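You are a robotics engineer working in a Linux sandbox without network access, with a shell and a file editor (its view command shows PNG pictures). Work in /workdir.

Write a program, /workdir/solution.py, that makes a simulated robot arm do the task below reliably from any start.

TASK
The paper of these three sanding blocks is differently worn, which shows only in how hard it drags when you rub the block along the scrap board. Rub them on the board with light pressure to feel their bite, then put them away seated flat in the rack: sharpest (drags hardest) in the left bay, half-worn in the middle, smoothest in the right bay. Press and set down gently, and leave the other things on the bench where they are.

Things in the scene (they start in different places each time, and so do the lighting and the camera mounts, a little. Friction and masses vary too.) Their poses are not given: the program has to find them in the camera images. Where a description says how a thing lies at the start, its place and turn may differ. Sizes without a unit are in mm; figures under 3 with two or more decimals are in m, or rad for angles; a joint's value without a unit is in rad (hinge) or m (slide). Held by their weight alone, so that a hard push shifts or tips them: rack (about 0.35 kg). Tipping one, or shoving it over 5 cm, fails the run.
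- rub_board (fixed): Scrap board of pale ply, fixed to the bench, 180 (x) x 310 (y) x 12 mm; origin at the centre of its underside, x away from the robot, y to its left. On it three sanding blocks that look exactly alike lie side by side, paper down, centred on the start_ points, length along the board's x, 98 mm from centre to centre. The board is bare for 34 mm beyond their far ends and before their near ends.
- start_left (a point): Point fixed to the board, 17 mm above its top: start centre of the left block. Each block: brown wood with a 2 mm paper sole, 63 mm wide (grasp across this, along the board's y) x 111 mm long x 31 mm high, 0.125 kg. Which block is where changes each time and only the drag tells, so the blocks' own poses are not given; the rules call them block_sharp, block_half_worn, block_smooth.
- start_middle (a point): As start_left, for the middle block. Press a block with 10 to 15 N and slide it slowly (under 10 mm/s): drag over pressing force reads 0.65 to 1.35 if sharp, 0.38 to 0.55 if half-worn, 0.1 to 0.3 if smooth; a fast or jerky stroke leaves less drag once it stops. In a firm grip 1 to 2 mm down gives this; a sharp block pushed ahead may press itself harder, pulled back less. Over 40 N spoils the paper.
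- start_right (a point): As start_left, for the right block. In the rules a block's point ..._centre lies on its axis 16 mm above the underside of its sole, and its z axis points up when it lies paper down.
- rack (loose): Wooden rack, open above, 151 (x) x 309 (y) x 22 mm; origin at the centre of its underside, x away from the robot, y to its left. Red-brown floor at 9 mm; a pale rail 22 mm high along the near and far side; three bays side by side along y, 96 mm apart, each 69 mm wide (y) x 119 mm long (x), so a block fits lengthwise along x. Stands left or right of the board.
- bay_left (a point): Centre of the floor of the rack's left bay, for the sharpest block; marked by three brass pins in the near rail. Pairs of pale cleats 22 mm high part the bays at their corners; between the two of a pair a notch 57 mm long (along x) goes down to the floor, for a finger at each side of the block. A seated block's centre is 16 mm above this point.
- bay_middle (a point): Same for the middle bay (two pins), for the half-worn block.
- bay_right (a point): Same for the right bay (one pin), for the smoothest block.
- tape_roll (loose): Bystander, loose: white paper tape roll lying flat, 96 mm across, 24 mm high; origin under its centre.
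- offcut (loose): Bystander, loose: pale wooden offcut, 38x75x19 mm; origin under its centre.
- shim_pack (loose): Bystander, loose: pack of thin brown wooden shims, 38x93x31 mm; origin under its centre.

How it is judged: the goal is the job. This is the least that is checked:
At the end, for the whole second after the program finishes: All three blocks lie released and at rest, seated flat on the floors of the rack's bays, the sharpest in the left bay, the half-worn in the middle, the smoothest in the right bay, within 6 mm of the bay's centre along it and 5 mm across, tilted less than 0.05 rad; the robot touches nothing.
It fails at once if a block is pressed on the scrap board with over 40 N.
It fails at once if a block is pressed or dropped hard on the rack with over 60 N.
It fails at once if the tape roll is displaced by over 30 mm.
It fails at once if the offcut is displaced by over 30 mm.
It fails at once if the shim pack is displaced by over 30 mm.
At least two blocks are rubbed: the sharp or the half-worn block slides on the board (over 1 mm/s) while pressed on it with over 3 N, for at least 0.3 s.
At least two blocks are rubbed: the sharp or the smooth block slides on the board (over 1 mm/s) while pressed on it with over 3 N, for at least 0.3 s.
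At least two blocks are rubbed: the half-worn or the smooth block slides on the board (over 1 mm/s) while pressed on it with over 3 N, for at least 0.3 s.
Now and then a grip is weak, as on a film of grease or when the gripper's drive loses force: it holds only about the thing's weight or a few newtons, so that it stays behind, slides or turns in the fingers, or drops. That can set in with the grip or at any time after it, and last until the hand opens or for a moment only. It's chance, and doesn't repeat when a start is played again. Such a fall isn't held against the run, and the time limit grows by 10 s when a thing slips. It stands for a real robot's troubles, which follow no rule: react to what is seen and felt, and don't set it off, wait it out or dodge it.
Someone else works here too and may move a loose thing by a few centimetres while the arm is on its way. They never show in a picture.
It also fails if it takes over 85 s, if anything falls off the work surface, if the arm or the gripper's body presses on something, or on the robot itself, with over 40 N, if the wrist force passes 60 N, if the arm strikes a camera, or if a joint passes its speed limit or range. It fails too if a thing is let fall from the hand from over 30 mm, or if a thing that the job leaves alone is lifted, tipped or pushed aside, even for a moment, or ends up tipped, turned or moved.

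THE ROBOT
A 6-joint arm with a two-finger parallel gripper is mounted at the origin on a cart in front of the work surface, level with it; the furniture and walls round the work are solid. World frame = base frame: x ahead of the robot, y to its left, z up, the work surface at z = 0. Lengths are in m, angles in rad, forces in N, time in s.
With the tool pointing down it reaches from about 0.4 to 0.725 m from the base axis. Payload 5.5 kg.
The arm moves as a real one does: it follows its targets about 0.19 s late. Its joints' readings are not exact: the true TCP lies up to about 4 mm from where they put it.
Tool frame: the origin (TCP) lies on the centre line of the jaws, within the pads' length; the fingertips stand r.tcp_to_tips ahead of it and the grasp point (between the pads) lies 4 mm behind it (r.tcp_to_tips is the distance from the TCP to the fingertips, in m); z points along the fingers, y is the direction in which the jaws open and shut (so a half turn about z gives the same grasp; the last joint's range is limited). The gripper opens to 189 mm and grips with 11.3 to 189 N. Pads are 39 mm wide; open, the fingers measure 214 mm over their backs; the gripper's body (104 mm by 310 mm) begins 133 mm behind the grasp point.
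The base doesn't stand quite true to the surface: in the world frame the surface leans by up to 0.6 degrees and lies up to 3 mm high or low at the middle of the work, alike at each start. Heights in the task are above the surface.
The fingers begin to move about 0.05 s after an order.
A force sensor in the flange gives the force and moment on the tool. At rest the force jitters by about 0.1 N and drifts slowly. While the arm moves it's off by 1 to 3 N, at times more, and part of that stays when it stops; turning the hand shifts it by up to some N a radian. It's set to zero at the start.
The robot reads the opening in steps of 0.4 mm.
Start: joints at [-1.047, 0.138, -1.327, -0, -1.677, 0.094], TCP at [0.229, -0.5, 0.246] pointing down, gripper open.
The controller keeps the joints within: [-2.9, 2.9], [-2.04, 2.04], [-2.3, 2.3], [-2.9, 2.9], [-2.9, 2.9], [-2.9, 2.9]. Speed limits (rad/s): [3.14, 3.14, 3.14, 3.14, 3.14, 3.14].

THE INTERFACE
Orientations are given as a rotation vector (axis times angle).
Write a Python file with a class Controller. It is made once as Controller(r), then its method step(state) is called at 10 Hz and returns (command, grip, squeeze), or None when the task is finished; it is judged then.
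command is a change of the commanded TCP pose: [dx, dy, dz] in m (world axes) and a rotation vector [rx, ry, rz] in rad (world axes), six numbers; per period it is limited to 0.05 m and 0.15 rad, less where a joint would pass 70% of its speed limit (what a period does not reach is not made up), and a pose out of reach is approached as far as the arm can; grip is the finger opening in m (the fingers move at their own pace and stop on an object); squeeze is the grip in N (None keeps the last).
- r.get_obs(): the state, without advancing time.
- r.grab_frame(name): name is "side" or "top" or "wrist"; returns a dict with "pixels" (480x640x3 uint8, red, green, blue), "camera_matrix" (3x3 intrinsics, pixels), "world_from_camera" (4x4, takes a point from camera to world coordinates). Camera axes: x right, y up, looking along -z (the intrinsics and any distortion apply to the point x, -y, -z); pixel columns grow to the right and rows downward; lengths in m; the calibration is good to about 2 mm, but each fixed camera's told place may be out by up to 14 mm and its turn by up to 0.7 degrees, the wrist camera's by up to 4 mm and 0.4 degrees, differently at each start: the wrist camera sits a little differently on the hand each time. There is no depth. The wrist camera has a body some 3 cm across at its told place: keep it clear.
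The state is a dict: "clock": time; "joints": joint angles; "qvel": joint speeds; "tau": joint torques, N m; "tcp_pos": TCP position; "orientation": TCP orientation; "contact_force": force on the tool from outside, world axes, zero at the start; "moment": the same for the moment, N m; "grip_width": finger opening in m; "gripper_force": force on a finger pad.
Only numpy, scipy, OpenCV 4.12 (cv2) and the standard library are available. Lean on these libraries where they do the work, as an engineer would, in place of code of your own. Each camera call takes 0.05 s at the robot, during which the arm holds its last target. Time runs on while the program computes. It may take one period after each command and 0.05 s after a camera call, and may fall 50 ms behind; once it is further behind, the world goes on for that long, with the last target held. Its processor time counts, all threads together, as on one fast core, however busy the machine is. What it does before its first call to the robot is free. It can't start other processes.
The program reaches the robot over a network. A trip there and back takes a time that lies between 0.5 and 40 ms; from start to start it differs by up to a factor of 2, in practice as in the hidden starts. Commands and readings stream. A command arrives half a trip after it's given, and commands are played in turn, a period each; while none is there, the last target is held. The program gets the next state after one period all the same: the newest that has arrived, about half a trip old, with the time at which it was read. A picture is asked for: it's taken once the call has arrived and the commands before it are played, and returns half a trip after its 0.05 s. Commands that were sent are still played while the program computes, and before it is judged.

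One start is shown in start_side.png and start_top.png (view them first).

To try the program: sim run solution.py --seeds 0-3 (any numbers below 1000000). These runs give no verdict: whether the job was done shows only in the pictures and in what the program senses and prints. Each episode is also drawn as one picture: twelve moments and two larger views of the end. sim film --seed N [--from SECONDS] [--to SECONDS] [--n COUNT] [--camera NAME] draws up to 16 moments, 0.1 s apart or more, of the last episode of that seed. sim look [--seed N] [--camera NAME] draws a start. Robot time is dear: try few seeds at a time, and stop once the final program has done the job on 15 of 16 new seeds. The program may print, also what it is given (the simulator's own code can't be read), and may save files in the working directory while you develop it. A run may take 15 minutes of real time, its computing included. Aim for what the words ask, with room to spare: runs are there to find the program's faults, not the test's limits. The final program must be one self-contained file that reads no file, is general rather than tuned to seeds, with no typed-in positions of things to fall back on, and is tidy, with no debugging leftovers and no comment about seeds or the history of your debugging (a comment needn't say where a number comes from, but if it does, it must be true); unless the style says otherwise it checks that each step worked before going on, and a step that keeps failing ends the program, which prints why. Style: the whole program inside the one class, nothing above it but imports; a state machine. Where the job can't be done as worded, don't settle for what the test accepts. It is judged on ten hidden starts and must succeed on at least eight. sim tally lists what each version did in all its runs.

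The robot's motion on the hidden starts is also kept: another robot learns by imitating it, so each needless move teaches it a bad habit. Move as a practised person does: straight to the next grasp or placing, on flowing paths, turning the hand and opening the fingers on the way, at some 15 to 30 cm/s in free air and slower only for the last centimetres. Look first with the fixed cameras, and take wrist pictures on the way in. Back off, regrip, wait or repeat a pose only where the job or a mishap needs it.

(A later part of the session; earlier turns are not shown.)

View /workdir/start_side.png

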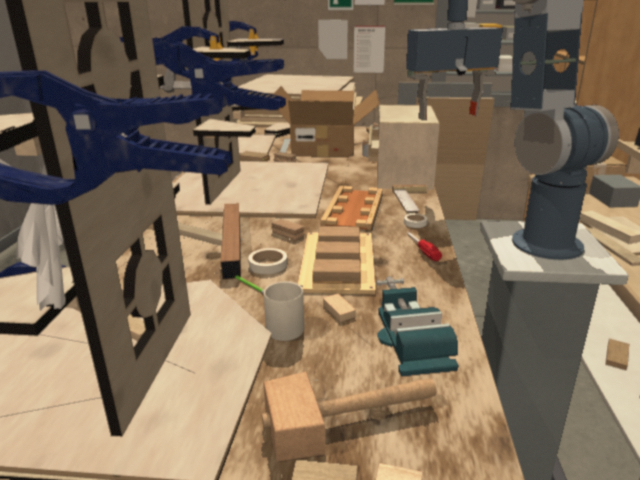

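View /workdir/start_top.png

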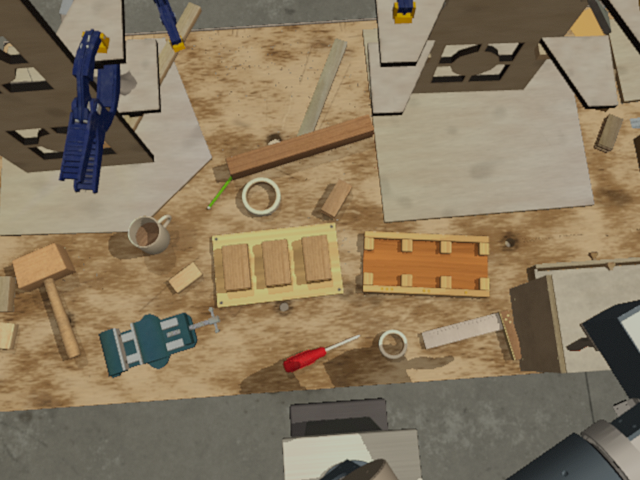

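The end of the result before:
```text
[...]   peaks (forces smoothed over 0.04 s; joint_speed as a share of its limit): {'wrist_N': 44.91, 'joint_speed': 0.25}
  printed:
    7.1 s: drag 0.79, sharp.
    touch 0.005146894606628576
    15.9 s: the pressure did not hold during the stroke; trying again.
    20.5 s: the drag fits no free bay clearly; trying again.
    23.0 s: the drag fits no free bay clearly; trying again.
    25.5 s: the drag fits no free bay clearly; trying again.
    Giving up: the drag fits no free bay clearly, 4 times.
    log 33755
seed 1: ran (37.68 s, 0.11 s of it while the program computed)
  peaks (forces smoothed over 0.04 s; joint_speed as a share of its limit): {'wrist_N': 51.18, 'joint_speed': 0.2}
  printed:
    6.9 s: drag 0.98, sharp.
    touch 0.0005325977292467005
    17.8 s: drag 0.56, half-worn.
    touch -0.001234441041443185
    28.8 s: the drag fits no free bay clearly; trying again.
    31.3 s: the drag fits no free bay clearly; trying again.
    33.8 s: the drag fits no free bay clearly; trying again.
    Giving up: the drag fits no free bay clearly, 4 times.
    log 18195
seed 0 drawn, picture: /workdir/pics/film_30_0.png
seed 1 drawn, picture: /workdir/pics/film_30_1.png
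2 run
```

```bash
cd /workdir; cat > j.py <<'E'
import pickle,numpy as np,sys
np.set_printoptions(precision=1,suppress=True,linewidth=200,floatmode='fixed')
D=pickle.load(open(f'd/r{sys.argv[1]}.pkl','rb'));q0=None
for st,s,t,bias,c in D['log']:
    if float(sys.argv[2])<st['clock']<float(sys.argv[3]):
        if q0 is None:q0=st['joints'];t0=st['tau']
        print(f"{st['clock']:.2f}",s,f"{t[2]*1e3:.2f} {st['tcp_pos'][2]*1e3:.2f}",(st['joints']-q0)*1e3,st['tau']-t0,'F',st['contact_force'],st['contact_force']-bias,st['moment']*10)
E
python3 j.py 18195 3.5 7.6; echo; python3 j.py 18195 25.3 32;echo; python3 j.py 33755 12.4 21
```

```text
3.52 _lower 30.05 38.26 [0.0 0.0 0.0 0.0 0.0 0.0] [0.0 0.0 0.0 0.0 0.0 0.0] F [ 1.3  5.8 -1.1] [-0.6  0.6 -1.3] [ 0.5 -0.0  1.0]
3.62 _lower 30.05 33.37 [ 0.0  4.0 -6.0 -0.0  9.3  0.0] [-0.0 -0.7  0.3 -0.0 -0.1 -0.0] F [ 2.3  4.8 -1.9] [ 0.4 -0.4 -2.0] [0.4 0.1 0.9]
3.73 _grip 30.05 31.49 [ 0.1  5.5 -8.4 -0.0 13.0  0.0] [-0.0  0.6 -0.5 -0.2  0.1  0.0] F [ 2.1  5.6 -1.1] [ 0.3  0.3 -1.2] [0.4 0.1 1.0]
3.83 _grip 30.05 30.90 [ 0.1  6.0 -9.2 -0.0 14.3  0.0] [-0.0  1.3 -0.8 -0.2  0.1 -0.0] F [ 1.6  6.0 -1.1] [-0.2  0.7 -1.3] [0.4 0.1 0.8]
3.92 _grip 30.05 30.71 [ 0.1  6.1 -9.4 -0.0 14.8 -0.0] [-0.1  1.5 -1.2 -0.3  0.1 -0.0] F [0.7 2.9 5.6] [-0.4 -1.5  3.4] [-6.8  0.6  1.5]
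4.03 _grip 30.05 30.70 [ 0.1  6.1 -9.4 -0.0 14.8  0.1] [-0.0  2.4 -2.0 -0.4  0.4 -0.0] F [0.7 3.8 2.4] [-0.5 -0.7  0.1] [-4.2  1.3  1.1]
4.12 _press 29.87 30.70 [ 0.1  6.1 -9.4 -0.0 14.8  0.1] [ 0.0  3.0 -2.6 -0.5  0.5  0.0] F [0.9 3.9 2.1] [-0.2 -0.5 -0.1] [-4.0  1.3  1.3]
4.22 _press 29.69 30.70 [ 0.1  6.1 -9.4 -0.0 14.8  0.0] [ 0.0  3.7 -3.1 -0.5  0.6  0.0] F [1.2 4.2 2.1] [ 0.1 -0.3 -0.1] [-4.0  1.4  1.3]
4.33 _press 29.51 30.70 [ 0.1  6.1 -9.4 -0.0 14.8  0.1] [ 0.0  5.4 -4.3 -0.6  1.1 -0.0] F [1.1 4.0 2.2] [-0.1 -0.4 -0.0] [-4.0  1.3  1.3]
4.42 _rub 29.45 30.68 [ 0.1  6.2 -9.4 -0.0 14.8  0.1] [ 0.1  4.6 -5.8 -0.6  1.5 -0.0] F [-1.3  3.9 10.1] [-2.5 -0.6  7.8] [-1.4  9.2  1.4]
4.53 _rub 29.45 30.67 [ 0.1  6.2 -9.4 -0.1 14.8  0.1] [-0.5  7.7 -6.6 -0.7  2.0 -0.0] F [-1.5  4.6 14.7] [-2.7  0.2 12.4] [-0.1 10.5  1.3]
4.62 _rub 29.48 30.67 [ 0.1  6.2 -9.4 -0.1 14.8  0.1] [-5.9  8.4 -7.2 -0.6  2.4 -0.0] F [-1.8  4.4 16.2] [-3.0 -0.1 14.0] [ 0.4 10.9  1.3]
4.72 _rub 29.52 30.67 [ 0.1  6.2 -9.4 -0.1 14.8  0.1] [-13.0   8.6  -7.4  -0.7   2.5   0.0] F [-1.9  4.4 16.8] [-3.1 -0.0 14.5] [ 0.5 11.0  1.3]
4.83 _rub 29.56 30.67 [ 0.1  6.2 -9.4 -0.1 14.8  0.1] [-20.1   8.5  -7.3  -0.7   2.5  -0.0] F [-1.8  4.7 16.6] [-3.0  0.3 14.4] [ 0.5 10.9  1.4]
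4.92 _rub 29.61 30.67 [-0.1  6.2 -9.4  0.1 14.8  0.0] [-24.9   8.2  -7.2  -0.7   2.5   0.0] F [-1.5 11.4 17.6] [-2.7  7.0 15.4] [21.1  9.3  2.7]
5.03 _rub 29.69 30.67 [-0.3  6.2 -9.4  0.2 14.8 -0.0] [-30.8   8.0  -7.0  -0.7   2.3  -0.0] F [-0.8 20.8 19.4] [-1.9 16.4 17.2] [48.0  7.2  4.0]
5.12 _rub 29.79 30.66 [-0.9  6.2 -9.4  0.3 15.0  0.0] [-32.5   7.6  -6.8  -0.6   1.9  -0.1] F [-0.6 24.2 21.2] [-1.8 19.8 18.9] [58.2  8.2  1.4]
5.22 _rub 29.87 30.66 [-2.2  6.2 -9.4  0.3 15.3  0.0] [-31.0   7.1  -6.4  -0.7   1.3   0.0] F [ 0.8 22.7 19.3] [-0.4 18.2 17.1] [52.7  4.7  1.6]
5.33 _rub 29.91 30.66 [-3.9  6.2 -9.4  0.2 15.6  0.1] [-29.5   6.4  -6.0  -0.6   0.6   0.0] F [ 1.6 19.5 17.2] [ 0.4 15.0 15.0] [45.0  1.4  1.4]
5.42 _rub 29.92 30.66 [-5.7  6.2 -9.4  0.2 15.9  0.1] [-28.2   5.7  -5.5  -0.7   0.2   0.0] F [ 2.8 16.6 14.5] [ 1.6 12.1 12.3] [38.5 -0.9  0.7]
5.53 _rub 29.91 30.65 [-7.5  6.2 -9.4  0.2 15.9  0.1] [-27.3   5.3  -5.3  -0.6  -0.1   0.0] F [ 3.6 14.9 13.5] [ 2.4 10.4 11.3] [33.6 -2.1  0.6]
5.62 _rub 29.88 30.65 [-9.3  6.2 -9.4  0.2 15.9  0.1] [-26.9   5.1  -5.1  -0.6  -0.1   0.0] F [ 2.4 14.5 12.2] [ 1.2 10.0 10.0] [31.2 -1.6  0.4]
5.72 _rub 29.83 30.64 [-10.9   6.2  -9.4   0.1  15.9   0.1] [-26.1   5.2  -5.1  -0.7  -0.1   0.0] F [ 2.4 13.5 11.3] [1.2 9.0 9.1] [29.0 -1.2  0.3]
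5.83 _rub 29.79 30.64 [-11.7   6.2  -9.4   0.1  15.9   0.1] [-25.6   5.4  -5.2  -0.7  -0.1  -0.0] F [ 2.8 12.3 11.4] [1.6 7.8 9.1] [27.6 -0.8  0.3]
5.92 _rub 29.74 30.65 [-11.7   6.2  -9.4   0.1  15.9   0.1] [-18.7   5.6  -5.4  -0.7  -0.0   0.0] F [ 2.5 12.7 10.8] [1.3 8.2 8.6] [27.4 -0.9  0.4]
6.03 _rub 29.69 30.64 [-11.7   6.2  -9.4   0.1  15.9   0.1] [-11.5   5.9  -5.6  -0.6   0.1   0.0] F [ 2.3 12.6 10.6] [1.2 8.2 8.4] [27.3 -0.8  0.3]
6.12 _rub 29.64 30.65 [-11.7   6.2  -9.4   0.1  15.9   0.1] [-4.3  6.3 -5.8 -0.6  0.3 -0.0] F [ 2.7 12.7 11.0] [1.5 8.3 8.8] [27.3 -0.8  0.4]
6.22 _rub 29.59 30.65 [-11.5   6.2  -9.4  -0.0  15.9   0.2] [-0.1  6.7 -6.1 -0.7  0.3 -0.1] F [ 1.6  5.5 10.8] [0.4 1.0 8.6] [ 3.6  2.1 -0.4]
6.33 _rub 29.53 30.66 [-11.1   6.2  -9.4  -0.2  15.9   0.3] [ 4.9  7.1 -6.4 -0.7  0.5 -0.1] F [ 0.2 -3.5 10.5] [-1.0 -8.0  8.3] [-23.8   5.1   1.1]
6.42 _rub 29.49 30.66 [-10.2   6.2  -9.4  -0.2  15.9   0.3] [ 5.1  7.5 -6.6 -0.7  0.7 -0.1] F [ 0.5 -3.7 11.2] [-0.7 -8.2  9.0] [-26.0   5.3   1.3]
6.53 _rub 29.44 30.66 [-8.9  6.2 -9.4 -0.2 15.9  0.3] [ 5.4  7.9 -6.9 -0.6  0.8 -0.0] F [ 1.0 -5.3 11.4] [-0.2 -9.8  9.2] [-27.6   5.4   1.2]
6.62 _rub 29.38 30.68 [-7.4  6.2 -9.4 -0.6 15.9  0.3] [ 4.7  8.3 -7.1  0.1  1.0 -0.1] F [ 1.2 -3.0 10.0] [ 0.0 -7.5  7.7] [-23.8   5.3   1.3]
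6.72 _rub 29.33 30.68 [-5.8  6.2 -9.4 -0.6 15.9  0.3] [ 4.8  8.7 -7.4  0.0  1.1 -0.1] F [ 0.9 -4.3 10.9] [-0.3 -8.8  8.7] [-25.1   4.8   1.4]
6.83 _rub 29.29 30.69 [-4.3  6.2 -9.4 -0.6 15.9  0.3] [ 5.3  9.1 -7.7  0.1  1.2 -0.1] F [ 0.7 -4.1 11.3] [-0.5 -8.6  9.1] [-27.0   5.0   1.3]
6.92 _carry 36.24 30.69 [-2.8  6.2 -9.4 -0.6 15.9  0.3] [ 5.6  9.5 -7.9  0.1  1.4 -0.1] F [ 0.9 -4.7 11.6] [-0.3 -9.1  9.3] [-28.8   5.3   1.4]
7.03 _carry 49.13 30.69 [-1.3  6.2 -9.4 -0.6 15.9  0.3] [ 5.7  6.9 -6.5  0.0  0.9 -0.1] F [ 1.0 -5.7 12.8] [ -0.2 -10.2  10.6] [-30.5   5.5   1.3]
7.12 _carry 57.13 30.70 [-0.3  6.2 -9.4 -0.6 15.9  0.3] [  5.9 -30.9  16.0   0.0  -8.2  -0.1] F [ 2.7 -6.4 12.4] [  1.5 -10.9  10.2] [-30.7   0.2   1.1]
7.22 _carry 59.65 32.15 [ 1.0  4.0 -8.7 -0.4  4.2  0.3] [  1.6 -55.8  54.9   0.1  -7.6   0.1] F [-0.5  3.5 -6.1] [-1.7 -1.0 -8.3] [-0.2  2.8  1.0]
7.33 _carry 59.65 41.48 [  5.7  -3.9   2.5  -0.4 -17.2  14.1] [  4.2 -46.0  47.6   0.3  -7.2   0.3] F [ 0.2  2.3 -0.8] [-1.0 -2.2 -3.0] [-1.6  0.6  1.1]
7.51 _carry 59.65 53.78 [ 32.2 -12.8  18.9  -0.4 -38.0  87.0] [  1.7 -42.6  45.3   0.3  -7.2   0.2] F [1.5 2.9 0.7] [ 0.3 -1.6 -1.5] [-0.5 -0.4  0.8]

25.34 _lower 34.22 62.72 [0.0 0.0 0.0 0.0 0.0 0.0] [0.0 0.0 0.0 0.0 0.0 0.0] F [1.5 5.0 0.2] [-0.2  0.0  0.8] [0.3 0.1 0.8]
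25.44 _lower 29.73 53.45 [ -0.4   5.9 -12.1  -0.0  15.2  -0.5] [-0.3 -0.5  0.5 -0.1  0.1 -0.0] F [1.4 4.8 0.6] [-0.3 -0.2  1.2] [0.5 0.1 1.0]
25.54 _lower 29.73 44.58 [ -0.5  11.8 -23.3  -0.0  30.7  -0.6] [-0.3 -1.2  0.7 -0.1 -0.2 -0.0] F [ 1.8  4.4 -1.8] [ 0.1 -0.6 -1.2] [0.3 0.1 0.9]
25.64 _lower 29.73 37.07 [ -0.6  17.2 -32.4  -0.0  44.0  -0.7] [-0.3 -3.1  1.7 -0.1 -0.4 -0.0] F [ 2.0  4.7 -0.8] [ 0.3 -0.3 -0.2] [ 0.5 -0.0  0.9]
25.74 _grip 29.73 32.62 [ -0.7  20.4 -37.8   0.0  51.9  -0.7] [-0.3 -3.4  1.8 -0.1 -0.5  0.1] F [ 2.2  4.5 -0.7] [ 0.4 -0.5 -0.1] [ 0.4 -0.1  0.9]
25.84 _grip 29.73 31.04 [ -0.7  21.5 -39.7  -0.0  54.9  -0.7] [-0.4 -2.0  1.0 -0.2 -0.4 -0.0] F [ 2.3  5.8 -0.0] [0.5 0.8 0.6] [ 0.2 -0.1  0.9]
25.94 _grip 29.73 30.56 [ -0.7  21.8 -40.4  -0.0  56.0  -0.8] [-0.4 -1.2  0.7 -0.2 -0.2  0.1] F [2.4 4.0 6.3] [ 0.1 -0.9  3.2] [1.5 0.8 1.9]
26.04 _grip 29.73 30.56 [ -0.7  21.8 -40.4  -0.0  56.0  -0.8] [-0.4  0.3 -1.3 -0.2  0.4  0.1] F [1.3 5.4 3.5] [-1.1  0.5  0.4] [1.8 2.4 1.3]
26.14 _press 29.55 30.56 [ -0.7  21.8 -40.4  -0.0  56.0  -0.8] [-0.5  1.0 -2.2 -0.3  0.7  0.1] F [1.5 5.4 3.2] [-0.9  0.5  0.1] [1.7 2.5 1.2]
26.24 _press 29.38 30.56 [ -0.7  21.8 -40.4  -0.0  56.1  -0.8] [-0.5  2.0 -3.2 -0.3  0.7  0.1] F [1.1 5.8 3.8] [-1.2  0.9  0.7] [3.3 4.7 1.3]
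26.34 _rub 29.32 30.55 [ -0.7  21.7 -40.5  -0.0  56.4  -0.8] [-0.6  3.8 -2.6 -0.3  0.6  0.1] F [ 1.4  6.2 11.2] [-0.9  1.3  8.1] [4.8 3.3 1.1]
26.44 _rub 29.33 30.53 [ -0.7  21.7 -40.5  -0.0  56.4  -0.8] [-1.0  4.8 -4.6 -0.4  1.1  0.0] F [ 0.5  6.4 15.4] [-1.8  1.6 12.2] [7.3 6.4 1.2]
26.54 _rub 29.34 30.53 [ -0.8  21.7 -40.5   0.1  56.4  -0.8] [-3.7  5.4 -5.1 -0.4  1.3  0.1] F [ 2.8 10.7 16.1] [ 0.5  5.8 12.9] [19.5 -0.6  1.1]
26.64 _rub 29.37 30.53 [ -1.5  21.7 -40.5   0.1  56.8  -0.8] [-3.8  5.7 -5.3 -0.4  0.8  0.1] F [ 2.8 10.8 16.9] [ 0.4  5.9 13.8] [21.1  0.0  0.8]
26.74 _rub 29.38 30.53 [ -2.7  21.7 -40.5   0.1  57.2  -0.8] [-3.5  5.7 -5.3 -0.4  0.4  0.1] F [ 3.4  9.4 16.0] [ 1.1  4.5 12.9] [19.0 -1.9  0.6]
26.84 _rub 29.38 30.53 [ -4.0  21.7 -40.5   0.1  57.4  -0.8] [-3.2  5.5 -5.2 -0.4  0.2  0.1] F [ 3.2  9.1 15.5] [ 0.8  4.3 12.4] [17.3 -2.8  0.6]
26.94 _rub 29.37 30.53 [ -5.4  21.7 -40.5   0.1  57.5  -0.8] [-3.0  5.4 -5.2 -0.4 -0.0  0.1] F [ 3.5  9.1 14.2] [ 1.2  4.2 11.0] [16.1 -3.1  0.6]
27.04 _rub 29.35 30.52 [ -6.8  21.7 -40.5   0.1  57.6  -0.8] [-2.9  5.4 -5.1 -0.4 -0.1  0.1] F [ 3.8  9.1 13.9] [ 1.4  4.2 10.8] [15.1 -3.1  0.6]
27.14 _rub 29.31 30.52 [ -8.2  21.7 -40.5   0.1  57.6  -0.8] [-2.7  5.5 -5.1 -0.4 -0.0  0.1] F [ 3.8  8.0 12.6] [1.5 3.2 9.4] [14.4 -2.9  0.5]
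27.24 _rub 29.27 30.52 [ -9.6  21.7 -40.5   0.0  57.6  -0.8] [-2.7  5.6 -5.3 -0.4 -0.0  0.1] F [ 3.7  8.6 12.2] [1.3 3.7 9.0] [13.7 -2.6  0.5]
27.34 _rub 29.21 30.51 [-11.0  21.8 -40.5   0.0  57.6  -0.8] [-2.5  5.8 -5.3 -0.3 -0.0  0.1] F [ 3.8  8.3 11.4] [1.5 3.4 8.2] [13.1 -2.3  0.6]
27.44 _rub 29.15 30.51 [-12.4  21.8 -40.5   0.0  57.7  -0.8] [-2.4  6.1 -5.5 -0.4 -0.0  0.1] F [ 2.9  8.8 10.8] [0.6 3.9 7.6] [12.7 -1.8  0.6]
27.54 _rub 29.07 30.51 [-13.7  21.8 -40.5   0.0  57.7  -0.8] [-2.3  6.5 -5.7 -0.3  0.0  0.0] F [ 3.7  8.1 10.3] [1.4 3.2 7.1] [12.3 -1.5  0.6]
27.64 _rub 28.99 30.51 [-15.1  21.8 -40.5   0.0  57.8  -0.8] [-1.8  6.9 -6.1 -0.4  0.0  0.1] F [3.3 7.9 9.4] [1.0 3.0 6.3] [11.6 -1.0  0.6]
27.74 _rub 28.92 30.51 [-15.7  21.8 -40.5   0.0  57.9  -0.8] [-1.2  7.4 -6.4 -0.3  0.2  0.1] F [ 2.7  7.7 10.7] [0.4 2.9 7.6] [11.4 -0.1  0.5]
27.84 _rub 28.85 30.51 [-15.7  21.7 -40.5   0.0  57.9  -0.8] [ 4.7  8.0 -6.8 -0.4  0.4  0.1] F [ 2.5  8.0 10.3] [0.1 3.2 7.1] [11.8  0.9  0.6]
27.94 _rub 28.89 30.49 [-15.7  21.8 -40.5   0.0  57.8  -0.8] [11.0  7.6 -7.1 -0.4  0.6  0.1] F [ 2.4  8.7 18.0] [ 0.0  3.9 14.8] [14.6  2.0  0.7]
28.04 _rub 28.93 30.48 [-15.7  21.8 -40.5   0.0  57.9  -0.8] [17.3  8.0 -7.5 -0.3  0.7  0.1] F [ 2.2  8.5 17.9] [-0.1  3.6 14.7] [14.6  2.0  0.6]
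28.14 _rub 28.97 30.48 [-15.7  21.8 -40.5  -0.0  57.8  -0.8] [21.3  8.1 -7.5 -0.3  0.8  0.1] F [ 1.4  6.1 17.9] [-1.0  1.2 14.7] [8.1 5.1 0.4]
28.24 _rub 28.95 30.51 [-15.0  21.8 -40.5  -0.8  57.8  -0.8] [22.9  7.8 -7.4  1.3  0.7  0.1] F [-0.3  4.2 13.7] [-2.6 -0.6 10.6] [1.1 9.2 0.5]
28.34 _rub 28.87 30.54 [-14.1  21.9 -40.5  -1.4  57.9  -0.8] [23.8  7.6 -7.2  2.0  0.7  0.1] F [0.9 1.9 9.7] [-1.5 -3.0  6.5] [-6.1  6.8  1.3]
28.44 _rub 28.79 30.55 [-12.9  21.9 -40.5  -1.5  57.9  -0.8] [23.7  7.6 -7.2  2.0  0.7  0.1] F [ 0.6  1.3 10.0] [-1.7 -3.6  6.9] [-6.7  6.4  1.2]
28.54 _rub 28.72 30.55 [-11.6  21.8 -40.5  -1.5  57.9  -0.8] [23.8  8.0 -7.5  2.1  0.7  0.1] F [ 0.2  0.6 10.4] [-2.2 -4.2  7.3] [-6.9  6.5  1.1]
28.64 _rub 28.76 30.53 [-10.3  21.8 -40.6  -1.7  58.0  -0.8] [24.0  8.5 -5.7  2.6  0.4  0.1] F [-0.9 -0.2 17.7] [-3.2 -5.1 14.6] [-9.4 11.0  1.1]
28.74 _rub 28.82 30.54 [ -9.2  21.8 -40.7  -2.5  58.0  -0.8] [25.7  8.9 -7.0  3.8  0.8  0.1] F [-1.6 -0.6 19.2] [-3.9 -5.4 16.0] [-12.1  11.6   1.2]
28.84 _rub 28.88 30.56 [ -8.0  21.8 -40.7  -2.6  58.1  -0.8] [25.7  8.9 -7.1  3.8  0.9  0.1] F [-1.4 -1.0 19.3] [-3.7 -5.9 16.1] [-12.7  11.4   1.3]
28.94 _rub 28.95 30.56 [ -6.7  21.8 -40.7  -2.7  58.1  -0.8] [25.4  8.6 -6.9  3.9  0.8  0.1] F [-1.1 -0.7 19.7] [-3.5 -5.6 16.5] [-12.8  11.6   1.3]
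29.04 _rub 29.02 30.56 [ -6.1  21.8 -40.7  -2.7  58.1  -0.8] [24.8  8.2 -6.7  3.9  0.7  0.1] F [-1.0 -0.5 20.0] [-3.3 -5.4 16.8] [-12.5  11.3   1.4]
29.14 _rub 29.09 30.55 [ -6.1  21.8 -40.7  -2.7  58.1  -0.8] [18.8  7.7 -6.3  3.8  0.5  0.2] F [-1.1 -0.5 19.8] [-3.4 -5.4 16.7] [-12.5  11.3   1.5]
29.24 _rub 29.16 30.56 [ -6.1  21.8 -40.7  -2.7  58.1  -0.8] [12.5  7.3 -6.0  3.8  0.4  0.1] F [-0.8 -0.0 19.7] [-3.1 -4.9 16.5] [-12.5  11.4   1.4]
29.34 _rub 29.22 30.56 [ -6.1  21.8 -40.7  -2.7  58.1  -0.8] [ 6.2  6.8 -5.7  3.8  0.1  0.1] F [-1.2 -0.5 19.6] [-3.5 -5.4 16.4] [-12.5  11.3   1.5]
29.44 _rub 29.29 30.55 [ -6.1  21.8 -40.7  -2.6  58.1  -0.8] [ 2.0  6.3 -5.3  3.8 -0.0  0.1] F [-0.3  1.1 19.7] [-2.6 -3.8 16.5] [-8.5  9.5  1.6]
29.54 _rub 29.37 30.54 [ -6.4  21.8 -40.7  -2.4  58.1  -0.8] [-3.3  5.8 -5.0  3.8 -0.2  0.1] F [ 4.4  9.5 20.5] [ 2.1  4.6 17.3] [18.8 -3.2  1.6]
29.64 _rub 29.44 30.55 [ -6.9  21.8 -40.7  -2.4  58.1  -0.8] [-4.5  5.4 -4.6  3.8 -0.4  0.1] F [ 5.3 10.9 19.8] [ 3.0  6.0 16.6] [23.3 -6.5  0.6]
29.74 _rub 29.51 30.54 [ -8.0  21.8 -40.7  -2.4  58.1  -0.8] [-4.3  4.8 -4.3  3.8 -0.5  0.1] F [ 4.7 10.5 19.3] [ 2.3  5.6 16.1] [22.6 -6.2  0.5]
29.84 _rub 29.56 30.54 [ -9.3  21.8 -40.7  -2.4  58.1  -0.8] [-4.0  4.3 -3.9  3.8 -0.8  0.1] F [ 4.7  9.9 18.7] [ 2.4  5.0 15.5] [22.0 -6.0  0.5]
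29.94 _rub 29.60 30.54 [-10.7  21.8 -40.7  -2.4  58.1  -0.8] [-3.9  3.9 -3.6  3.8 -1.0  0.1] F [ 4.6 10.3 18.3] [ 2.3  5.5 15.1] [21.2 -5.9  0.6]
30.04 _rub 29.65 30.53 [-12.1  21.8 -40.7  -2.4  58.1  -0.8] [-3.8  3.5 -3.4  3.8 -1.1  0.2] F [ 4.6  9.8 18.0] [ 2.3  4.9 14.8] [20.6 -5.6  0.4]
30.14 _rub 29.68 30.53 [-13.4  21.8 -40.7  -2.4  58.1  -0.8] [-3.3  3.1 -3.1  3.9 -1.2  0.1] F [ 3.7  9.7 17.1] [ 1.4  4.8 14.0] [19.9 -5.3  0.5]
30.24 _rub 29.69 30.53 [-14.1  21.8 -40.7  -2.4  58.1  -0.8] [-2.7  2.8 -2.9  3.8 -1.4  0.1] F [ 4.1 10.5 16.3] [ 1.8  5.6 13.2] [19.2 -5.0  0.6]
30.34 _rub 29.71 30.53 [-14.1  21.8 -40.7  -2.4  58.1  -0.8] [ 3.3  2.5 -2.7  3.9 -1.4  0.1] F [ 4.0 10.4 16.4] [ 1.6  5.5 13.3] [18.9 -4.9  0.6]
30.44 _rub 29.74 30.53 [-14.0  21.8 -40.7  -2.4  58.1  -0.8] [ 9.5  2.4 -2.6  3.8 -1.5  0.1] F [ 4.3 10.0 16.7] [ 2.0  5.1 13.5] [18.9 -4.8  0.6]
30.54 _rub 29.76 30.54 [-14.0  21.8 -40.7  -2.4  58.1  -0.8] [15.8  2.3 -2.5  3.8 -1.6  0.1] F [ 4.3 10.0 16.7] [ 2.0  5.1 13.5] [19.0 -4.9  0.7]
30.64 _rub 29.78 30.53 [-14.0  21.8 -40.7  -2.5  58.1  -0.8] [20.3  2.1 -2.4  3.8 -1.7  0.1] F [ 3.6  9.1 16.8] [ 1.2  4.2 13.7] [16.9 -4.0  0.5]
30.74 _rub 29.80 30.53 [-13.7  21.8 -40.7  -2.6  58.1  -0.8] [25.0  1.9 -2.3  3.8 -1.7  0.1] F [-0.8  1.1 16.4] [-3.1 -3.8 13.2] [-10.1   8.8   1.2]
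30.84 _rub 29.83 30.53 [-13.0  21.8 -40.7  -2.6  58.1  -0.8] [25.4  1.8 -2.2  3.8 -1.8  0.1] F [-0.5  0.4 16.9] [-2.9 -4.4 13.7] [-11.4   9.9   1.4]
30.94 _rub 29.85 30.55 [-11.9  21.8 -40.7  -2.7  58.1  -0.8] [25.4  1.6 -2.1  3.9 -1.9  0.1] F [-0.8 -0.1 16.7] [-3.1 -5.0 13.6] [-11.6  10.2   1.4]
31.04 _rub 29.89 30.55 [-10.6  21.8 -40.7  -2.7  58.1  -0.8] [25.4  1.4 -2.0  3.8 -1.9  0.1] F [-1.4 -0.8 17.8] [-3.8 -5.7 14.6] [-12.0  10.5   1.3]
31.14 _rub 29.94 30.55 [ -9.3  21.8 -40.7  -2.7  58.1  -0.8] [25.5  1.2 -1.8  3.9 -2.0  0.1] F [-1.8 -0.8 18.1] [-4.1 -5.7 15.0] [-12.4  10.9   1.4]
31.24 _rub 30.00 30.55 [ -8.0  21.8 -40.7  -2.7  58.1  -0.8] [25.7  1.0 -1.7  3.8 -2.1  0.1] F [-1.8 -1.1 19.6] [-4.1 -5.9 16.5] [-12.7  11.2   1.2]
31.34 _rub 30.08 30.56 [ -6.7  21.8 -40.7  -2.7  58.1  -0.8] [25.8  0.7 -1.5  3.9 -2.2  0.1] F [-2.2 -1.7 20.2] [-4.5 -6.6 17.1] [-13.2  11.6   1.2]
31.44 _rub 30.17 30.56 [ -5.3  21.8 -40.7  -2.7  58.1  -0.8] [25.6  0.3 -1.2  3.8 -2.3  0.1] F [-1.8 -1.6 21.2] [-4.1 -6.5 18.0] [-13.4  11.8   1.3]
31.54 _rub 30.26 30.56 [ -4.8  21.8 -40.7  -2.7  58.1  -0.8] [25.0 -0.2 -0.8  3.8 -2.5  0.1] F [-1.6 -1.7 20.9] [-3.9 -6.6 17.7] [-13.1  11.7   1.2]
31.64 _rub 30.34 30.57 [ -4.8  21.8 -40.7  -2.7  58.1  -0.8] [18.9 -0.8 -0.5  3.9 -2.7  0.1] F [-1.8 -1.5 21.0] [-4.1 -6.4 17.8] [-13.0  11.6   1.2]
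31.74 _rub 30.43 30.56 [ -4.8  21.8 -40.7  -2.7  58.1  -0.8] [12.7 -1.4 -0.0  3.8 -2.9  0.1] F [-1.8 -2.1 21.1] [-4.1 -6.9 17.9] [-13.0  11.7   1.2]
31.84 _rub 30.52 30.56 [ -4.8  21.8 -40.7  -2.7  58.1  -0.8] [ 6.5 -2.0  0.4  3.8 -3.1  0.1] F [-1.9 -1.9 21.3] [-4.3 -6.8 18.1] [-12.9  11.6   1.1]
31.94 _rub 30.61 30.55 [ -4.8  21.8 -40.7  -2.6  58.1  -0.8] [ 2.1 -2.7  0.9  3.8 -3.4  0.1] F [-1.3 -0.4 20.8] [-3.6 -5.3 17.6] [-8.9  9.8  1.3]

12.43 _grip 33.77 36.59 [0.0 0.0 0.0 0.0 0.0 0.0] [0.0 0.0 0.0 0.0 0.0 0.0] F [-6.7 -1.5 -1.1] [ 0.4  0.1 -1.4] [-0.5  2.2  0.5]
12.53 _grip 33.77 34.95 [ 0.0  1.3 -2.0 -0.0  3.4  0.0] [-0.1  1.4 -0.8 -0.7  0.1  0.0] F [-5.7 -0.9 -0.2] [ 1.5  0.6 -0.5] [-0.4  2.1  0.3]
12.63 _grip 33.77 34.50 [ 0.1  1.7 -2.6 -0.0  4.6 -0.0] [-1.5  2.2 -1.5 -1.3  0.2  0.0] F [-7.3 -6.2 11.3] [-0.8 -2.7  5.7] [-1.3  7.0  0.8]
12.73 _grip 33.77 34.49 [ 0.1  1.7 -2.6 -0.0  4.6 -0.0] [-0.1  3.6 -2.8 -1.8  0.9  0.0] F [-8.0 -3.2  5.6] [-1.5  0.3 -0.0] [-4.0  7.3  1.4]
12.83 _press 33.60 34.49 [ 0.1  1.7 -2.6 -0.0  4.6 -0.0] [-0.2  3.7 -2.9 -1.8  1.0  0.0] F [-7.6 -3.4  5.9] [-1.1  0.2  0.3] [-3.9  7.4  1.3]
12.93 _press 33.42 34.50 [ 0.1  1.7 -2.6 -0.0  4.6 -0.0] [-0.1  3.8 -3.0 -1.7  1.1 -0.0] F [-7.9 -3.1  5.7] [-1.4  0.5  0.1] [-4.0  7.4  1.3]
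13.03 _press 33.24 34.49 [ 0.1  1.7 -2.6 -0.0  4.6 -0.0] [-0.1  4.7 -3.5 -1.7  1.3  0.0] F [-7.6 -3.2  5.8] [-1.1  0.3  0.2] [-4.0  7.4  1.3]
13.13 _press 33.07 34.49 [ 0.1  1.7 -2.6 -0.0  4.6 -0.0] [-0.1  5.9 -4.3 -1.7  1.7  0.0] F [-7.8 -3.2  6.1] [-1.3  0.4  0.5] [-3.9  7.3  1.3]
13.23 _press 32.91 34.49 [ 0.1  1.7 -2.6 -0.0  4.6 -0.0] [-0.2  7.2 -5.2 -1.8  2.1  0.0] F [-9.6 -3.8  7.1] [-3.1 -0.3  1.5] [-5.6 13.7  1.5]
13.33 _press 32.75 34.49 [ 0.1  1.7 -2.6 -0.0  4.6 -0.0] [-0.2  8.5 -6.1 -1.8  2.6  0.0] F [-9.9 -3.8  7.0] [-3.4 -0.3  1.4] [-5.5 13.7  1.4]
13.43 _rub 32.77 34.46 [ 0.1  1.6 -2.7 -0.0  4.7 -0.0] [-0.1  9.8 -6.2 -1.8  2.9  0.0] F [-11.6  -3.8  18.9] [-5.1 -0.2 13.4] [-3.6 18.4  1.5]
13.53 _rub 32.81 34.46 [ 0.1  1.6 -2.7 -0.0  4.7 -0.0] [-0.6 10.9 -6.9 -1.8  3.3  0.0] F [-10.8  -3.7  19.8] [-4.3 -0.2 14.3] [-3.0 17.4  1.5]
13.63 _rub 32.85 34.46 [ 0.1  1.6 -2.7 -0.0  4.7 -0.0] [-6.0 11.2 -7.1 -1.8  3.5 -0.0] F [-10.9  -3.7  20.6] [-4.4 -0.1 15.0] [-2.8 17.0  1.5]
13.73 _rub 32.94 34.46 [ 0.1  1.6 -2.7 -0.1  4.8 -0.0] [-12.7  11.1  -7.0  -1.8   3.4   0.1] F [-12.5  -4.0  23.2] [-6.0 -0.4 17.6] [-3.8 22.6  1.5]
13.83 _rub 33.02 34.46 [ 0.1  1.6 -2.7 -0.0  4.7 -0.0] [-19.7  10.8  -6.9  -1.7   3.4   0.1] F [-13.1  -4.1  22.8] [-6.6 -0.6 17.2] [-3.8 22.6  1.5]
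13.93 _rub 33.11 34.46 [-0.1  1.6 -2.7  0.1  4.8 -0.1] [-24.4  10.3  -6.5  -1.8   3.2   0.0] F [-14.2   1.2  23.9] [-7.7  4.7 18.4] [11.5 26.7  2.6]
14.03 _rub 33.23 34.45 [-0.3  1.6 -2.7  0.2  4.8 -0.1] [-30.3   9.7  -6.1  -1.7   3.0   0.0] F [-17.0  10.8  25.7] [-10.5  14.3  20.1] [39.1 34.2  4.6]
14.13 _rub 33.36 34.46 [-0.5  1.6 -2.7  0.4  4.8 -0.1] [-34.9   9.0  -5.7  -1.8   2.7   0.0] F [-18.2  18.8  26.3] [-11.7  22.3  20.8] [62.0 38.3  3.6]
14.23 _rub 33.48 34.45 [-1.4  1.6 -2.7  0.4  5.0 -0.0] [-34.7   8.2  -5.1  -1.8   2.1   0.0] F [-16.9  18.8  25.1] [-10.4  22.4  19.5] [62.8 33.1  1.0]
14.33 _rub 33.56 34.45 [-2.8  1.6 -2.7  0.3  5.2 -0.0] [-33.9   7.2  -4.5  -1.8   1.6  -0.0] F [-15.0  17.9  23.1] [-8.5 21.4 17.6] [59.3 28.4  1.2]
14.43 _rub 33.60 34.45 [-4.4  1.6 -2.7  0.3  5.4 -0.0] [-32.9   6.4  -3.9  -1.8   1.0   0.0] F [-13.1  15.8  20.3] [-6.6 19.3 14.7] [54.7 23.4  1.1]
14.53 _rub 33.64 34.45 [-6.1  1.6 -2.7  0.3  5.6 -0.0] [-31.9   5.7  -3.4  -1.7   0.6   0.0] F [-11.4  15.0  19.9] [-4.9 18.6 14.3] [50.6 19.6  0.9]
14.63 _rub 33.63 34.45 [-7.8  1.6 -2.7  0.3  5.7 -0.0] [-31.2   5.2  -3.1  -1.7   0.2   0.0] F [-10.9  13.1  17.2] [-4.4 16.7 11.6] [46.9 16.9  0.8]
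14.73 _rub 33.61 34.44 [-9.5  1.6 -2.7  0.2  5.7 -0.0] [-30.1   5.0  -2.9  -1.7   0.1   0.0] F [-10.1  12.7  16.1] [-3.6 16.2 10.5] [43.7 14.8  0.9]
14.83 _rub 33.58 34.44 [-10.3   1.6  -2.7   0.2   5.7  -0.0] [-29.5   4.9  -2.8  -1.7   0.1  -0.0] F [-10.0  12.1  15.4] [-3.5 15.7  9.8] [42.3 13.8  0.7]
14.93 _rub 33.54 34.44 [-10.3   1.6  -2.7   0.2   5.7  -0.0] [-22.9   4.9  -2.9  -1.8   0.1   0.0] F [-9.6 12.1 15.3] [-3.1 15.7  9.8] [41.8 13.7  0.7]
15.03 _rub 33.51 34.44 [-10.3   1.6  -2.7   0.2   5.7  -0.0] [-16.0   5.2  -3.0  -1.8   0.2   0.0] F [-9.5 12.0 15.5] [-3.0 15.5  9.9] [41.7 13.7  0.7]
15.13 _rub 33.48 34.45 [-10.3   1.6  -2.7   0.2   5.7   0.0] [-9.0  5.4 -3.1 -1.8  0.2  0.0] F [-9.5 12.3 15.5] [-3.0 15.8 10.0] [41.7 13.7  0.8]
15.23 _rub 33.43 34.44 [-10.2   1.6  -2.7   0.1   5.7   0.0] [-4.5  5.6 -3.4 -1.8  0.3 -0.0] F [-8.1  6.5 14.3] [-1.6 10.0  8.7] [27.3 10.0 -0.3]
15.33 _rub 33.35 34.44 [-9.9  1.6 -2.7 -0.1  5.7  0.3] [ 1.3  5.9 -3.5 -1.8  0.3 -0.1] F [-5.5 -3.8 12.4] [ 1.0 -0.3  6.8] [-4.5  1.9 -0.7]
15.43 _rub 33.26 34.45 [-9.6  1.6 -2.7 -0.3  5.7  0.4] [ 5.0  6.2 -3.7 -1.1  0.5 -0.1] F [-4.6 -9.5 11.2] [ 1.9 -6.0  5.6] [-20.7  -1.3  -1.2]
15.53 _rub 33.13 34.47 [-8.6  1.6 -2.7 -0.7  5.7  0.4] [ 5.0  6.7 -4.0 -0.9  0.7 -0.1] F [ -4.3 -10.8   8.9] [ 2.2 -7.2  3.4] [-24.5  -2.7   0.6]
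15.63 _rub 33.01 34.47 [-7.2  1.6 -2.7 -0.8  5.7  0.4] [ 5.1  7.4 -4.5 -0.8  0.9 -0.2] F [ -3.0 -10.7   9.4] [ 3.5 -7.2  3.9] [-25.0  -3.3   0.3]
15.73 _rub 32.89 34.48 [-5.8  1.6 -2.7 -0.8  5.7  0.4] [ 5.1  8.3 -5.0 -0.7  1.1 -0.1] F [ -2.5 -10.4  10.0] [ 4.0 -6.9  4.4] [-25.5  -3.6   0.4]
15.83 _rub 32.79 34.48 [-4.4  1.6 -2.7 -0.9  5.9  0.4] [ 5.4  9.2 -5.6 -0.6  1.1 -0.2] F [ -4.8 -11.0  10.7] [ 1.7 -7.5  5.1] [-27.4   0.6   0.7]
15.93 _reach 39.69 34.48 [-2.9  1.6 -2.7 -0.9  6.1  0.4] [ 5.4 10.0 -6.2 -0.6  1.1 -0.2] F [ -4.7 -10.6  11.1] [ 1.8 -7.0  5.5] [-27.3   0.7   0.9]
16.03 _reach 53.58 34.41 [-1.3  1.7 -2.8 -0.7  6.5  0.4] [ 2.1  5.3 -4.9 -0.6  0.2 -0.1] F [-6.7  0.7 -0.7] [-0.2  4.2 -6.2] [3.5 3.4 0.3]
16.13 _reach 66.45 34.26 [ 0.6  1.8 -3.0 -0.7  6.4  0.4] [ -0.5 -29.5  18.6  -0.7  -9.1  -0.2] F [-4.4 -0.9  0.1] [ 2.1  2.6 -5.5] [ 0.7 -0.8  0.5]
16.23 _reach 74.29 36.29 [ 1.4 -0.5 -1.3 -0.7 -7.8  0.4] [  0.1 -55.9  54.8  -0.9  -7.4  -0.2] F [-8.6 -2.4 -4.4] [ -2.1   1.1 -10.0] [-1.0  4.9  0.5]
16.42 _lower 75.12 57.59 [  1.7 -16.9  25.3  -0.7 -46.9   0.4] [ -1.7 -39.9  43.4  -1.3  -7.2  -0.4] F [-7.0 -3.0  1.2] [-0.3 -1.6  2.1] [-0.2  1.9  0.5]
16.52 _lower 68.95 65.30 [  1.7 -21.6  36.2  -0.7 -60.3   0.4] [-19.9 -43.6  46.2  -1.5  -7.3  -1.1] F [-6.7 -1.2  0.3] [-0.0  0.2  1.2] [-0.7  2.2  0.5]
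16.62 _lower 60.95 71.13 [  1.2 -24.3  45.3  -0.7 -70.7  -1.0] [-22.2 -41.2  43.5  -1.7  -6.9  -1.3] F [-6.8 -2.0  0.6] [-0.1 -0.6  1.5] [-0.3  2.3  0.6]
16.72 _lower 52.95 72.44 [ -0.2 -24.8  47.5  -0.7 -72.6  -2.3] [-21.9 -27.6  36.1  -1.9  -3.4  -1.3] F [-6.6 -0.7 -1.4] [ 0.0  0.7 -0.4] [-0.3  1.9  0.6]
16.82 _lower 44.95 72.37 [ -1.4 -24.6  47.5  -0.7 -68.2  -3.0] [-21.9   8.6  -3.5  -2.1   1.5  -1.3] F [-6.5 -1.9  1.3] [ 0.1 -0.5  2.2] [-1.0  2.8  0.5]
16.92 _lower 36.95 67.22 [ -2.3 -20.6  41.3  -0.7 -52.6  -3.3] [-21.9   6.0  -3.6  -2.3   0.2  -1.3] F [-5.3 -2.1  0.4] [ 1.3 -0.6  1.3] [-0.4  1.5  0.4]
17.02 _lower 33.48 57.79 [ -3.0 -13.6  29.3  -0.7 -36.8  -3.5] [-21.8   3.1  -1.5  -2.4   0.6  -1.3] F [-6.7 -1.8  0.7] [-0.1 -0.4  1.6] [-0.5  2.6  0.5]
17.12 _lower 33.48 48.29 [ -3.4  -6.3  17.5  -0.7 -20.4  -3.6] [-21.8   1.6  -0.9  -2.7   0.3  -1.3] F [-6.2 -1.4  0.5] [0.4 0.0 1.5] [-0.6  2.4  0.5]
17.22 _lower 33.48 40.61 [-3.6 -0.2  8.2 -0.7 -6.7 -3.7] [-21.8  -0.2   0.0  -2.8   0.1  -1.3] F [-6.4 -2.2 -1.7] [ 0.2 -0.7 -0.7] [-0.5  2.4  0.5]
17.32 _grip 33.48 36.37 [-3.7  3.3  3.1 -0.7  0.9 -3.8] [-21.8  -0.0  -0.2  -3.0   0.0  -1.3] F [-6.6 -2.2 -1.1] [ 0.1 -0.8 -0.1] [-0.5  2.4  0.4]
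17.42 _grip 33.48 34.83 [-3.7  4.5  1.2 -0.7  3.8 -3.8] [-21.9   1.2  -0.9  -3.2   0.1  -1.3] F [-6.5 -2.6 -1.1] [ 0.2 -1.2 -0.1] [-0.9  2.2  0.3]
17.52 _grip 33.48 34.33 [-3.7  4.9  0.6 -0.8  4.8 -3.8] [-21.7   1.7  -1.6  -3.4   0.1  -1.3] F [-8.0 -7.7  8.8] [-0.8 -2.5  4.9] [0.2 5.2 0.6]
17.62 _grip 33.48 34.33 [-3.7  4.9  0.6 -0.7  4.8 -3.8] [-21.6   3.9  -3.2  -3.6   0.9  -1.3] F [-8.1 -3.7  3.7] [-0.9  1.4 -0.2] [-0.7  6.8  1.0]
17.72 _press 33.30 34.32 [-3.7  4.9  0.6 -0.7  4.8 -3.8] [-21.6   5.0  -4.3  -3.8   1.3  -1.3] F [-8.5 -3.0  3.6] [-1.3  2.1 -0.2] [-0.8  6.8  1.0]
17.82 _press 33.12 34.32 [-3.7  4.9  0.6 -0.7  4.8 -3.8] [-21.5   6.1  -5.3  -3.9   1.7  -1.3] F [-8.5 -3.7  4.0] [-1.3  1.4  0.1] [-0.9  6.8  1.0]
17.92 _press 33.04 34.32 [-3.7  4.9  0.5 -0.7  4.9 -3.8] [-21.5   7.3  -4.0  -4.0   1.9  -1.3] F [-9.2 -3.5 10.1] [-2.0  1.6  6.3] [0.2 9.4 1.0]
18.02 _rub 33.03 34.30 [-3.7  4.9  0.5 -0.7  4.9 -3.8] [-21.5   8.5  -6.2  -4.0   2.2  -1.3] F [-11.0  -3.7  15.6] [-3.7  1.4 11.8] [ 0.4 14.0  1.0]
18.12 _rub 33.05 34.30 [-3.7  4.9  0.5 -0.7  4.9 -3.8] [-22.0   9.3  -6.8  -4.0   2.5  -1.3] F [-10.1  -3.5  16.8] [-2.9  1.6 13.0] [ 0.8 13.4  1.0]
18.22 _rub 33.11 34.29 [-3.8  4.9  0.5 -0.6  5.0 -4.0] [-25.1   9.6  -7.0  -4.0   2.6  -1.2] F [-13.8   1.1  20.1] [-6.6  6.3 16.3] [15.9 23.4  0.7]
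18.32 _rub 33.20 34.28 [-4.0  4.9  0.5 -0.5  5.0 -4.2] [-30.8   9.6  -7.0  -4.0   2.6  -1.2] F [-16.1  10.3  22.0] [-8.9 15.4 18.2] [42.6 30.5  1.5]
18.42 _rub 33.29 34.29 [-4.4  4.8  0.5 -0.4  5.0 -4.3] [-33.5   9.3  -6.8  -4.0   2.6  -1.2] F [-16.1  15.3  21.7] [-8.9 20.4 17.8] [56.2 29.7  1.0]
18.52 _rub 33.38 34.29 [-5.5  4.9  0.5 -0.4  5.3 -4.3] [-33.3   8.7  -6.4  -4.0   1.9  -1.1] F [-15.4  15.1  21.7] [-8.2 20.2 17.9] [54.3 29.0  1.0]
18.62 _rub 33.44 34.29 [-7.0  4.9  0.5 -0.4  5.6 -4.3] [-32.3   8.1  -6.0  -4.0   1.3  -1.2] F [-14.1  14.8  19.9] [-6.9 19.9 16.1] [50.7 24.6  0.9]
18.72 _rub 33.47 34.28 [-8.7  4.9  0.5 -0.4  5.8 -4.3] [-31.3   7.4  -5.5  -4.0   0.8  -1.1] F [-12.6  13.7  17.8] [-5.4 18.8 14.0] [46.5 20.6  0.8]
18.82 _rub 33.47 34.28 [-10.3   4.9   0.5  -0.5   5.9  -4.3] [-30.5   6.9  -5.2  -4.0   0.5  -1.1] F [-11.2  13.5  16.1] [-4.0 18.6 12.2] [42.7 16.9  0.7]
18.92 _rub 33.45 34.28 [-12.0   4.9   0.5  -0.5   6.0  -4.3] [-29.7   6.6  -4.9  -4.0   0.3  -1.1] F [-9.3 11.2 14.5] [-2.0 16.3 10.7] [39.0 14.1  0.5]
19.02 _rub 33.41 34.28 [-13.7   4.9   0.5  -0.5   6.1  -4.3] [-29.0   6.6  -4.9  -4.0   0.1  -1.1] F [-8.9  9.4 13.1] [-1.7 14.5  9.3] [35.8 12.5  0.4]
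19.12 _rub 33.37 34.27 [-15.4   4.9   0.5  -0.5   6.1  -4.3] [-28.5   6.6  -4.9  -4.0   0.1  -1.2] F [-8.5  9.6 12.9] [-1.2 14.7  9.1] [33.4 11.5  0.4]
19.22 _rub 33.31 34.27 [-17.0   4.9   0.5  -0.5   6.1  -4.3] [-28.0   6.8  -5.1  -4.0   0.2  -1.1] F [-8.6  9.5 11.8] [-1.3 14.6  7.9] [31.0 11.0  0.4]
19.32 _rub 33.22 34.27 [-18.6   4.9   0.5  -0.6   6.1  -4.3] [-27.1   7.2  -5.2  -4.0   0.2  -1.1] F [-8.8  7.9 10.1] [-1.6 13.0  6.3] [28.5 10.9  0.4]
19.42 _rub 33.14 34.27 [-19.4   4.9   0.5  -0.6   6.2  -4.3] [-26.6   7.5  -5.5  -3.9   0.3  -1.1] F [-9.1  7.2 10.2] [-1.8 12.3  6.3] [27.2 11.4  0.5]
19.52 _rub 33.06 34.27 [-19.4   4.9   0.5  -0.6   6.2  -4.3] [-20.0   8.1  -5.9  -4.0   0.5  -1.2] F [-9.4  7.4 10.3] [-2.2 12.5  6.5] [26.9 12.2  0.4]
19.62 _rub 32.98 34.26 [-19.4   4.9   0.5  -0.6   6.2  -4.3] [-13.0   8.7  -6.3  -4.0   0.7  -1.1] F [-9.7  7.3 10.6] [-2.5 12.4  6.8] [26.5 13.5  0.4]
19.72 _rub 32.91 34.26 [-19.4   4.9   0.4  -0.6   6.2  -4.3] [-6.1  9.4 -6.7 -4.0  0.9 -1.1] F [-10.3   7.2  11.2] [-3.1 12.4  7.3] [26.1 14.8  0.4]
19.82 _rub 32.82 34.27 [-19.2   4.9   0.5  -0.7   6.2  -4.2] [-1.6 10.0 -7.1 -4.0  1.1 -1.2] F [-9.2  0.8 10.0] [-2.0  6.0  6.1] [ 8.7 11.3 -0.8]
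19.92 _rub 32.82 34.25 [-18.9   5.0   0.5  -1.0   6.2  -4.2] [ 2.2  8.9 -7.5 -3.3  1.3 -1.2] F [-8.5 -5.0 16.1] [-1.2  0.1 12.2] [-7.3  9.8 -2.4]
20.02 _rub 32.82 34.27 [-18.0   5.0   0.5  -1.9   6.1  -4.2] [ 4.1  9.2 -7.9 -1.8  1.6 -1.1] F [-8.1 -8.4 16.0] [-0.9 -3.3 12.2] [-18.1   8.7  -2.3]
20.12 _rub 32.83 34.29 [-17.0   5.1   0.5  -2.8   6.1  -4.2] [ 5.9  8.9 -8.1 -0.3  1.7 -1.2] F [ -7.2 -11.6  16.0] [-0.0 -6.5 12.2] [-28.2   5.9  -1.1]
20.22 _rub 32.81 34.31 [-15.9   5.2   0.5  -3.6   6.2  -4.3] [ 7.0  8.7 -8.2  0.7  1.7 -1.2] F [ -5.2 -13.7  14.9] [ 2.0 -8.6 11.1] [-34.2   0.2   0.3]
20.32 _rub 32.80 34.32 [-14.6   5.2   0.5  -3.9   6.3  -4.3] [ 7.2  8.7 -8.1  0.9  1.5 -1.1] F [ -4.6 -14.6  15.3] [ 2.6 -9.5 11.4] [-36.1   0.7   0.8]
20.42 _rub 32.79 34.33 [-13.2   5.2   0.5  -3.9   6.5  -4.3] [ 7.1  8.8 -8.2  1.0  1.2 -1.1] F [ -4.0 -14.7  15.2] [ 3.2 -9.6 11.3] [-35.5  -0.7   0.8]
20.52 _rub 32.79 34.33 [-11.7   5.2   0.5  -3.9   6.7  -4.3] [ 7.1  8.9 -8.2  0.9  1.0 -1.1] F [ -3.6 -14.8  15.4] [ 3.6 -9.7 11.6] [-35.4  -1.8   0.8]
20.62 _rub 32.78 34.33 [-10.2   5.2   0.5  -3.9   6.8  -4.3] [ 6.8  8.9 -8.2  0.9  0.9 -1.1] F [ -2.6 -14.3  15.4] [ 4.6 -9.2 11.6] [-35.4  -2.7   0.9]
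20.72 _rub 32.78 34.33 [-9.6  5.2  0.5 -3.9  6.9 -4.3] [ 6.2  9.0 -8.3  0.8  0.9 -1.1] F [ -2.8 -14.4  15.8] [ 4.4 -9.3 12.0] [-35.2  -2.7   0.9]
20.82 _rub 32.78 34.33 [-9.6  5.2  0.5 -3.9  6.9 -4.3] [-0.4  9.0 -8.4  0.9  0.9 -1.1] F [ -2.6 -14.4  15.8] [ 4.6 -9.3 11.9] [-35.2  -2.6   0.9]
20.92 _rub 32.78 34.33 [-9.6  5.2  0.5 -3.9  6.9 -4.3] [-7.4  9.0 -8.4  0.9  0.9 -1.1] F [ -3.2 -14.1  15.8] [ 4.0 -9.0 12.0] [-35.2  -2.6   0.9]
```

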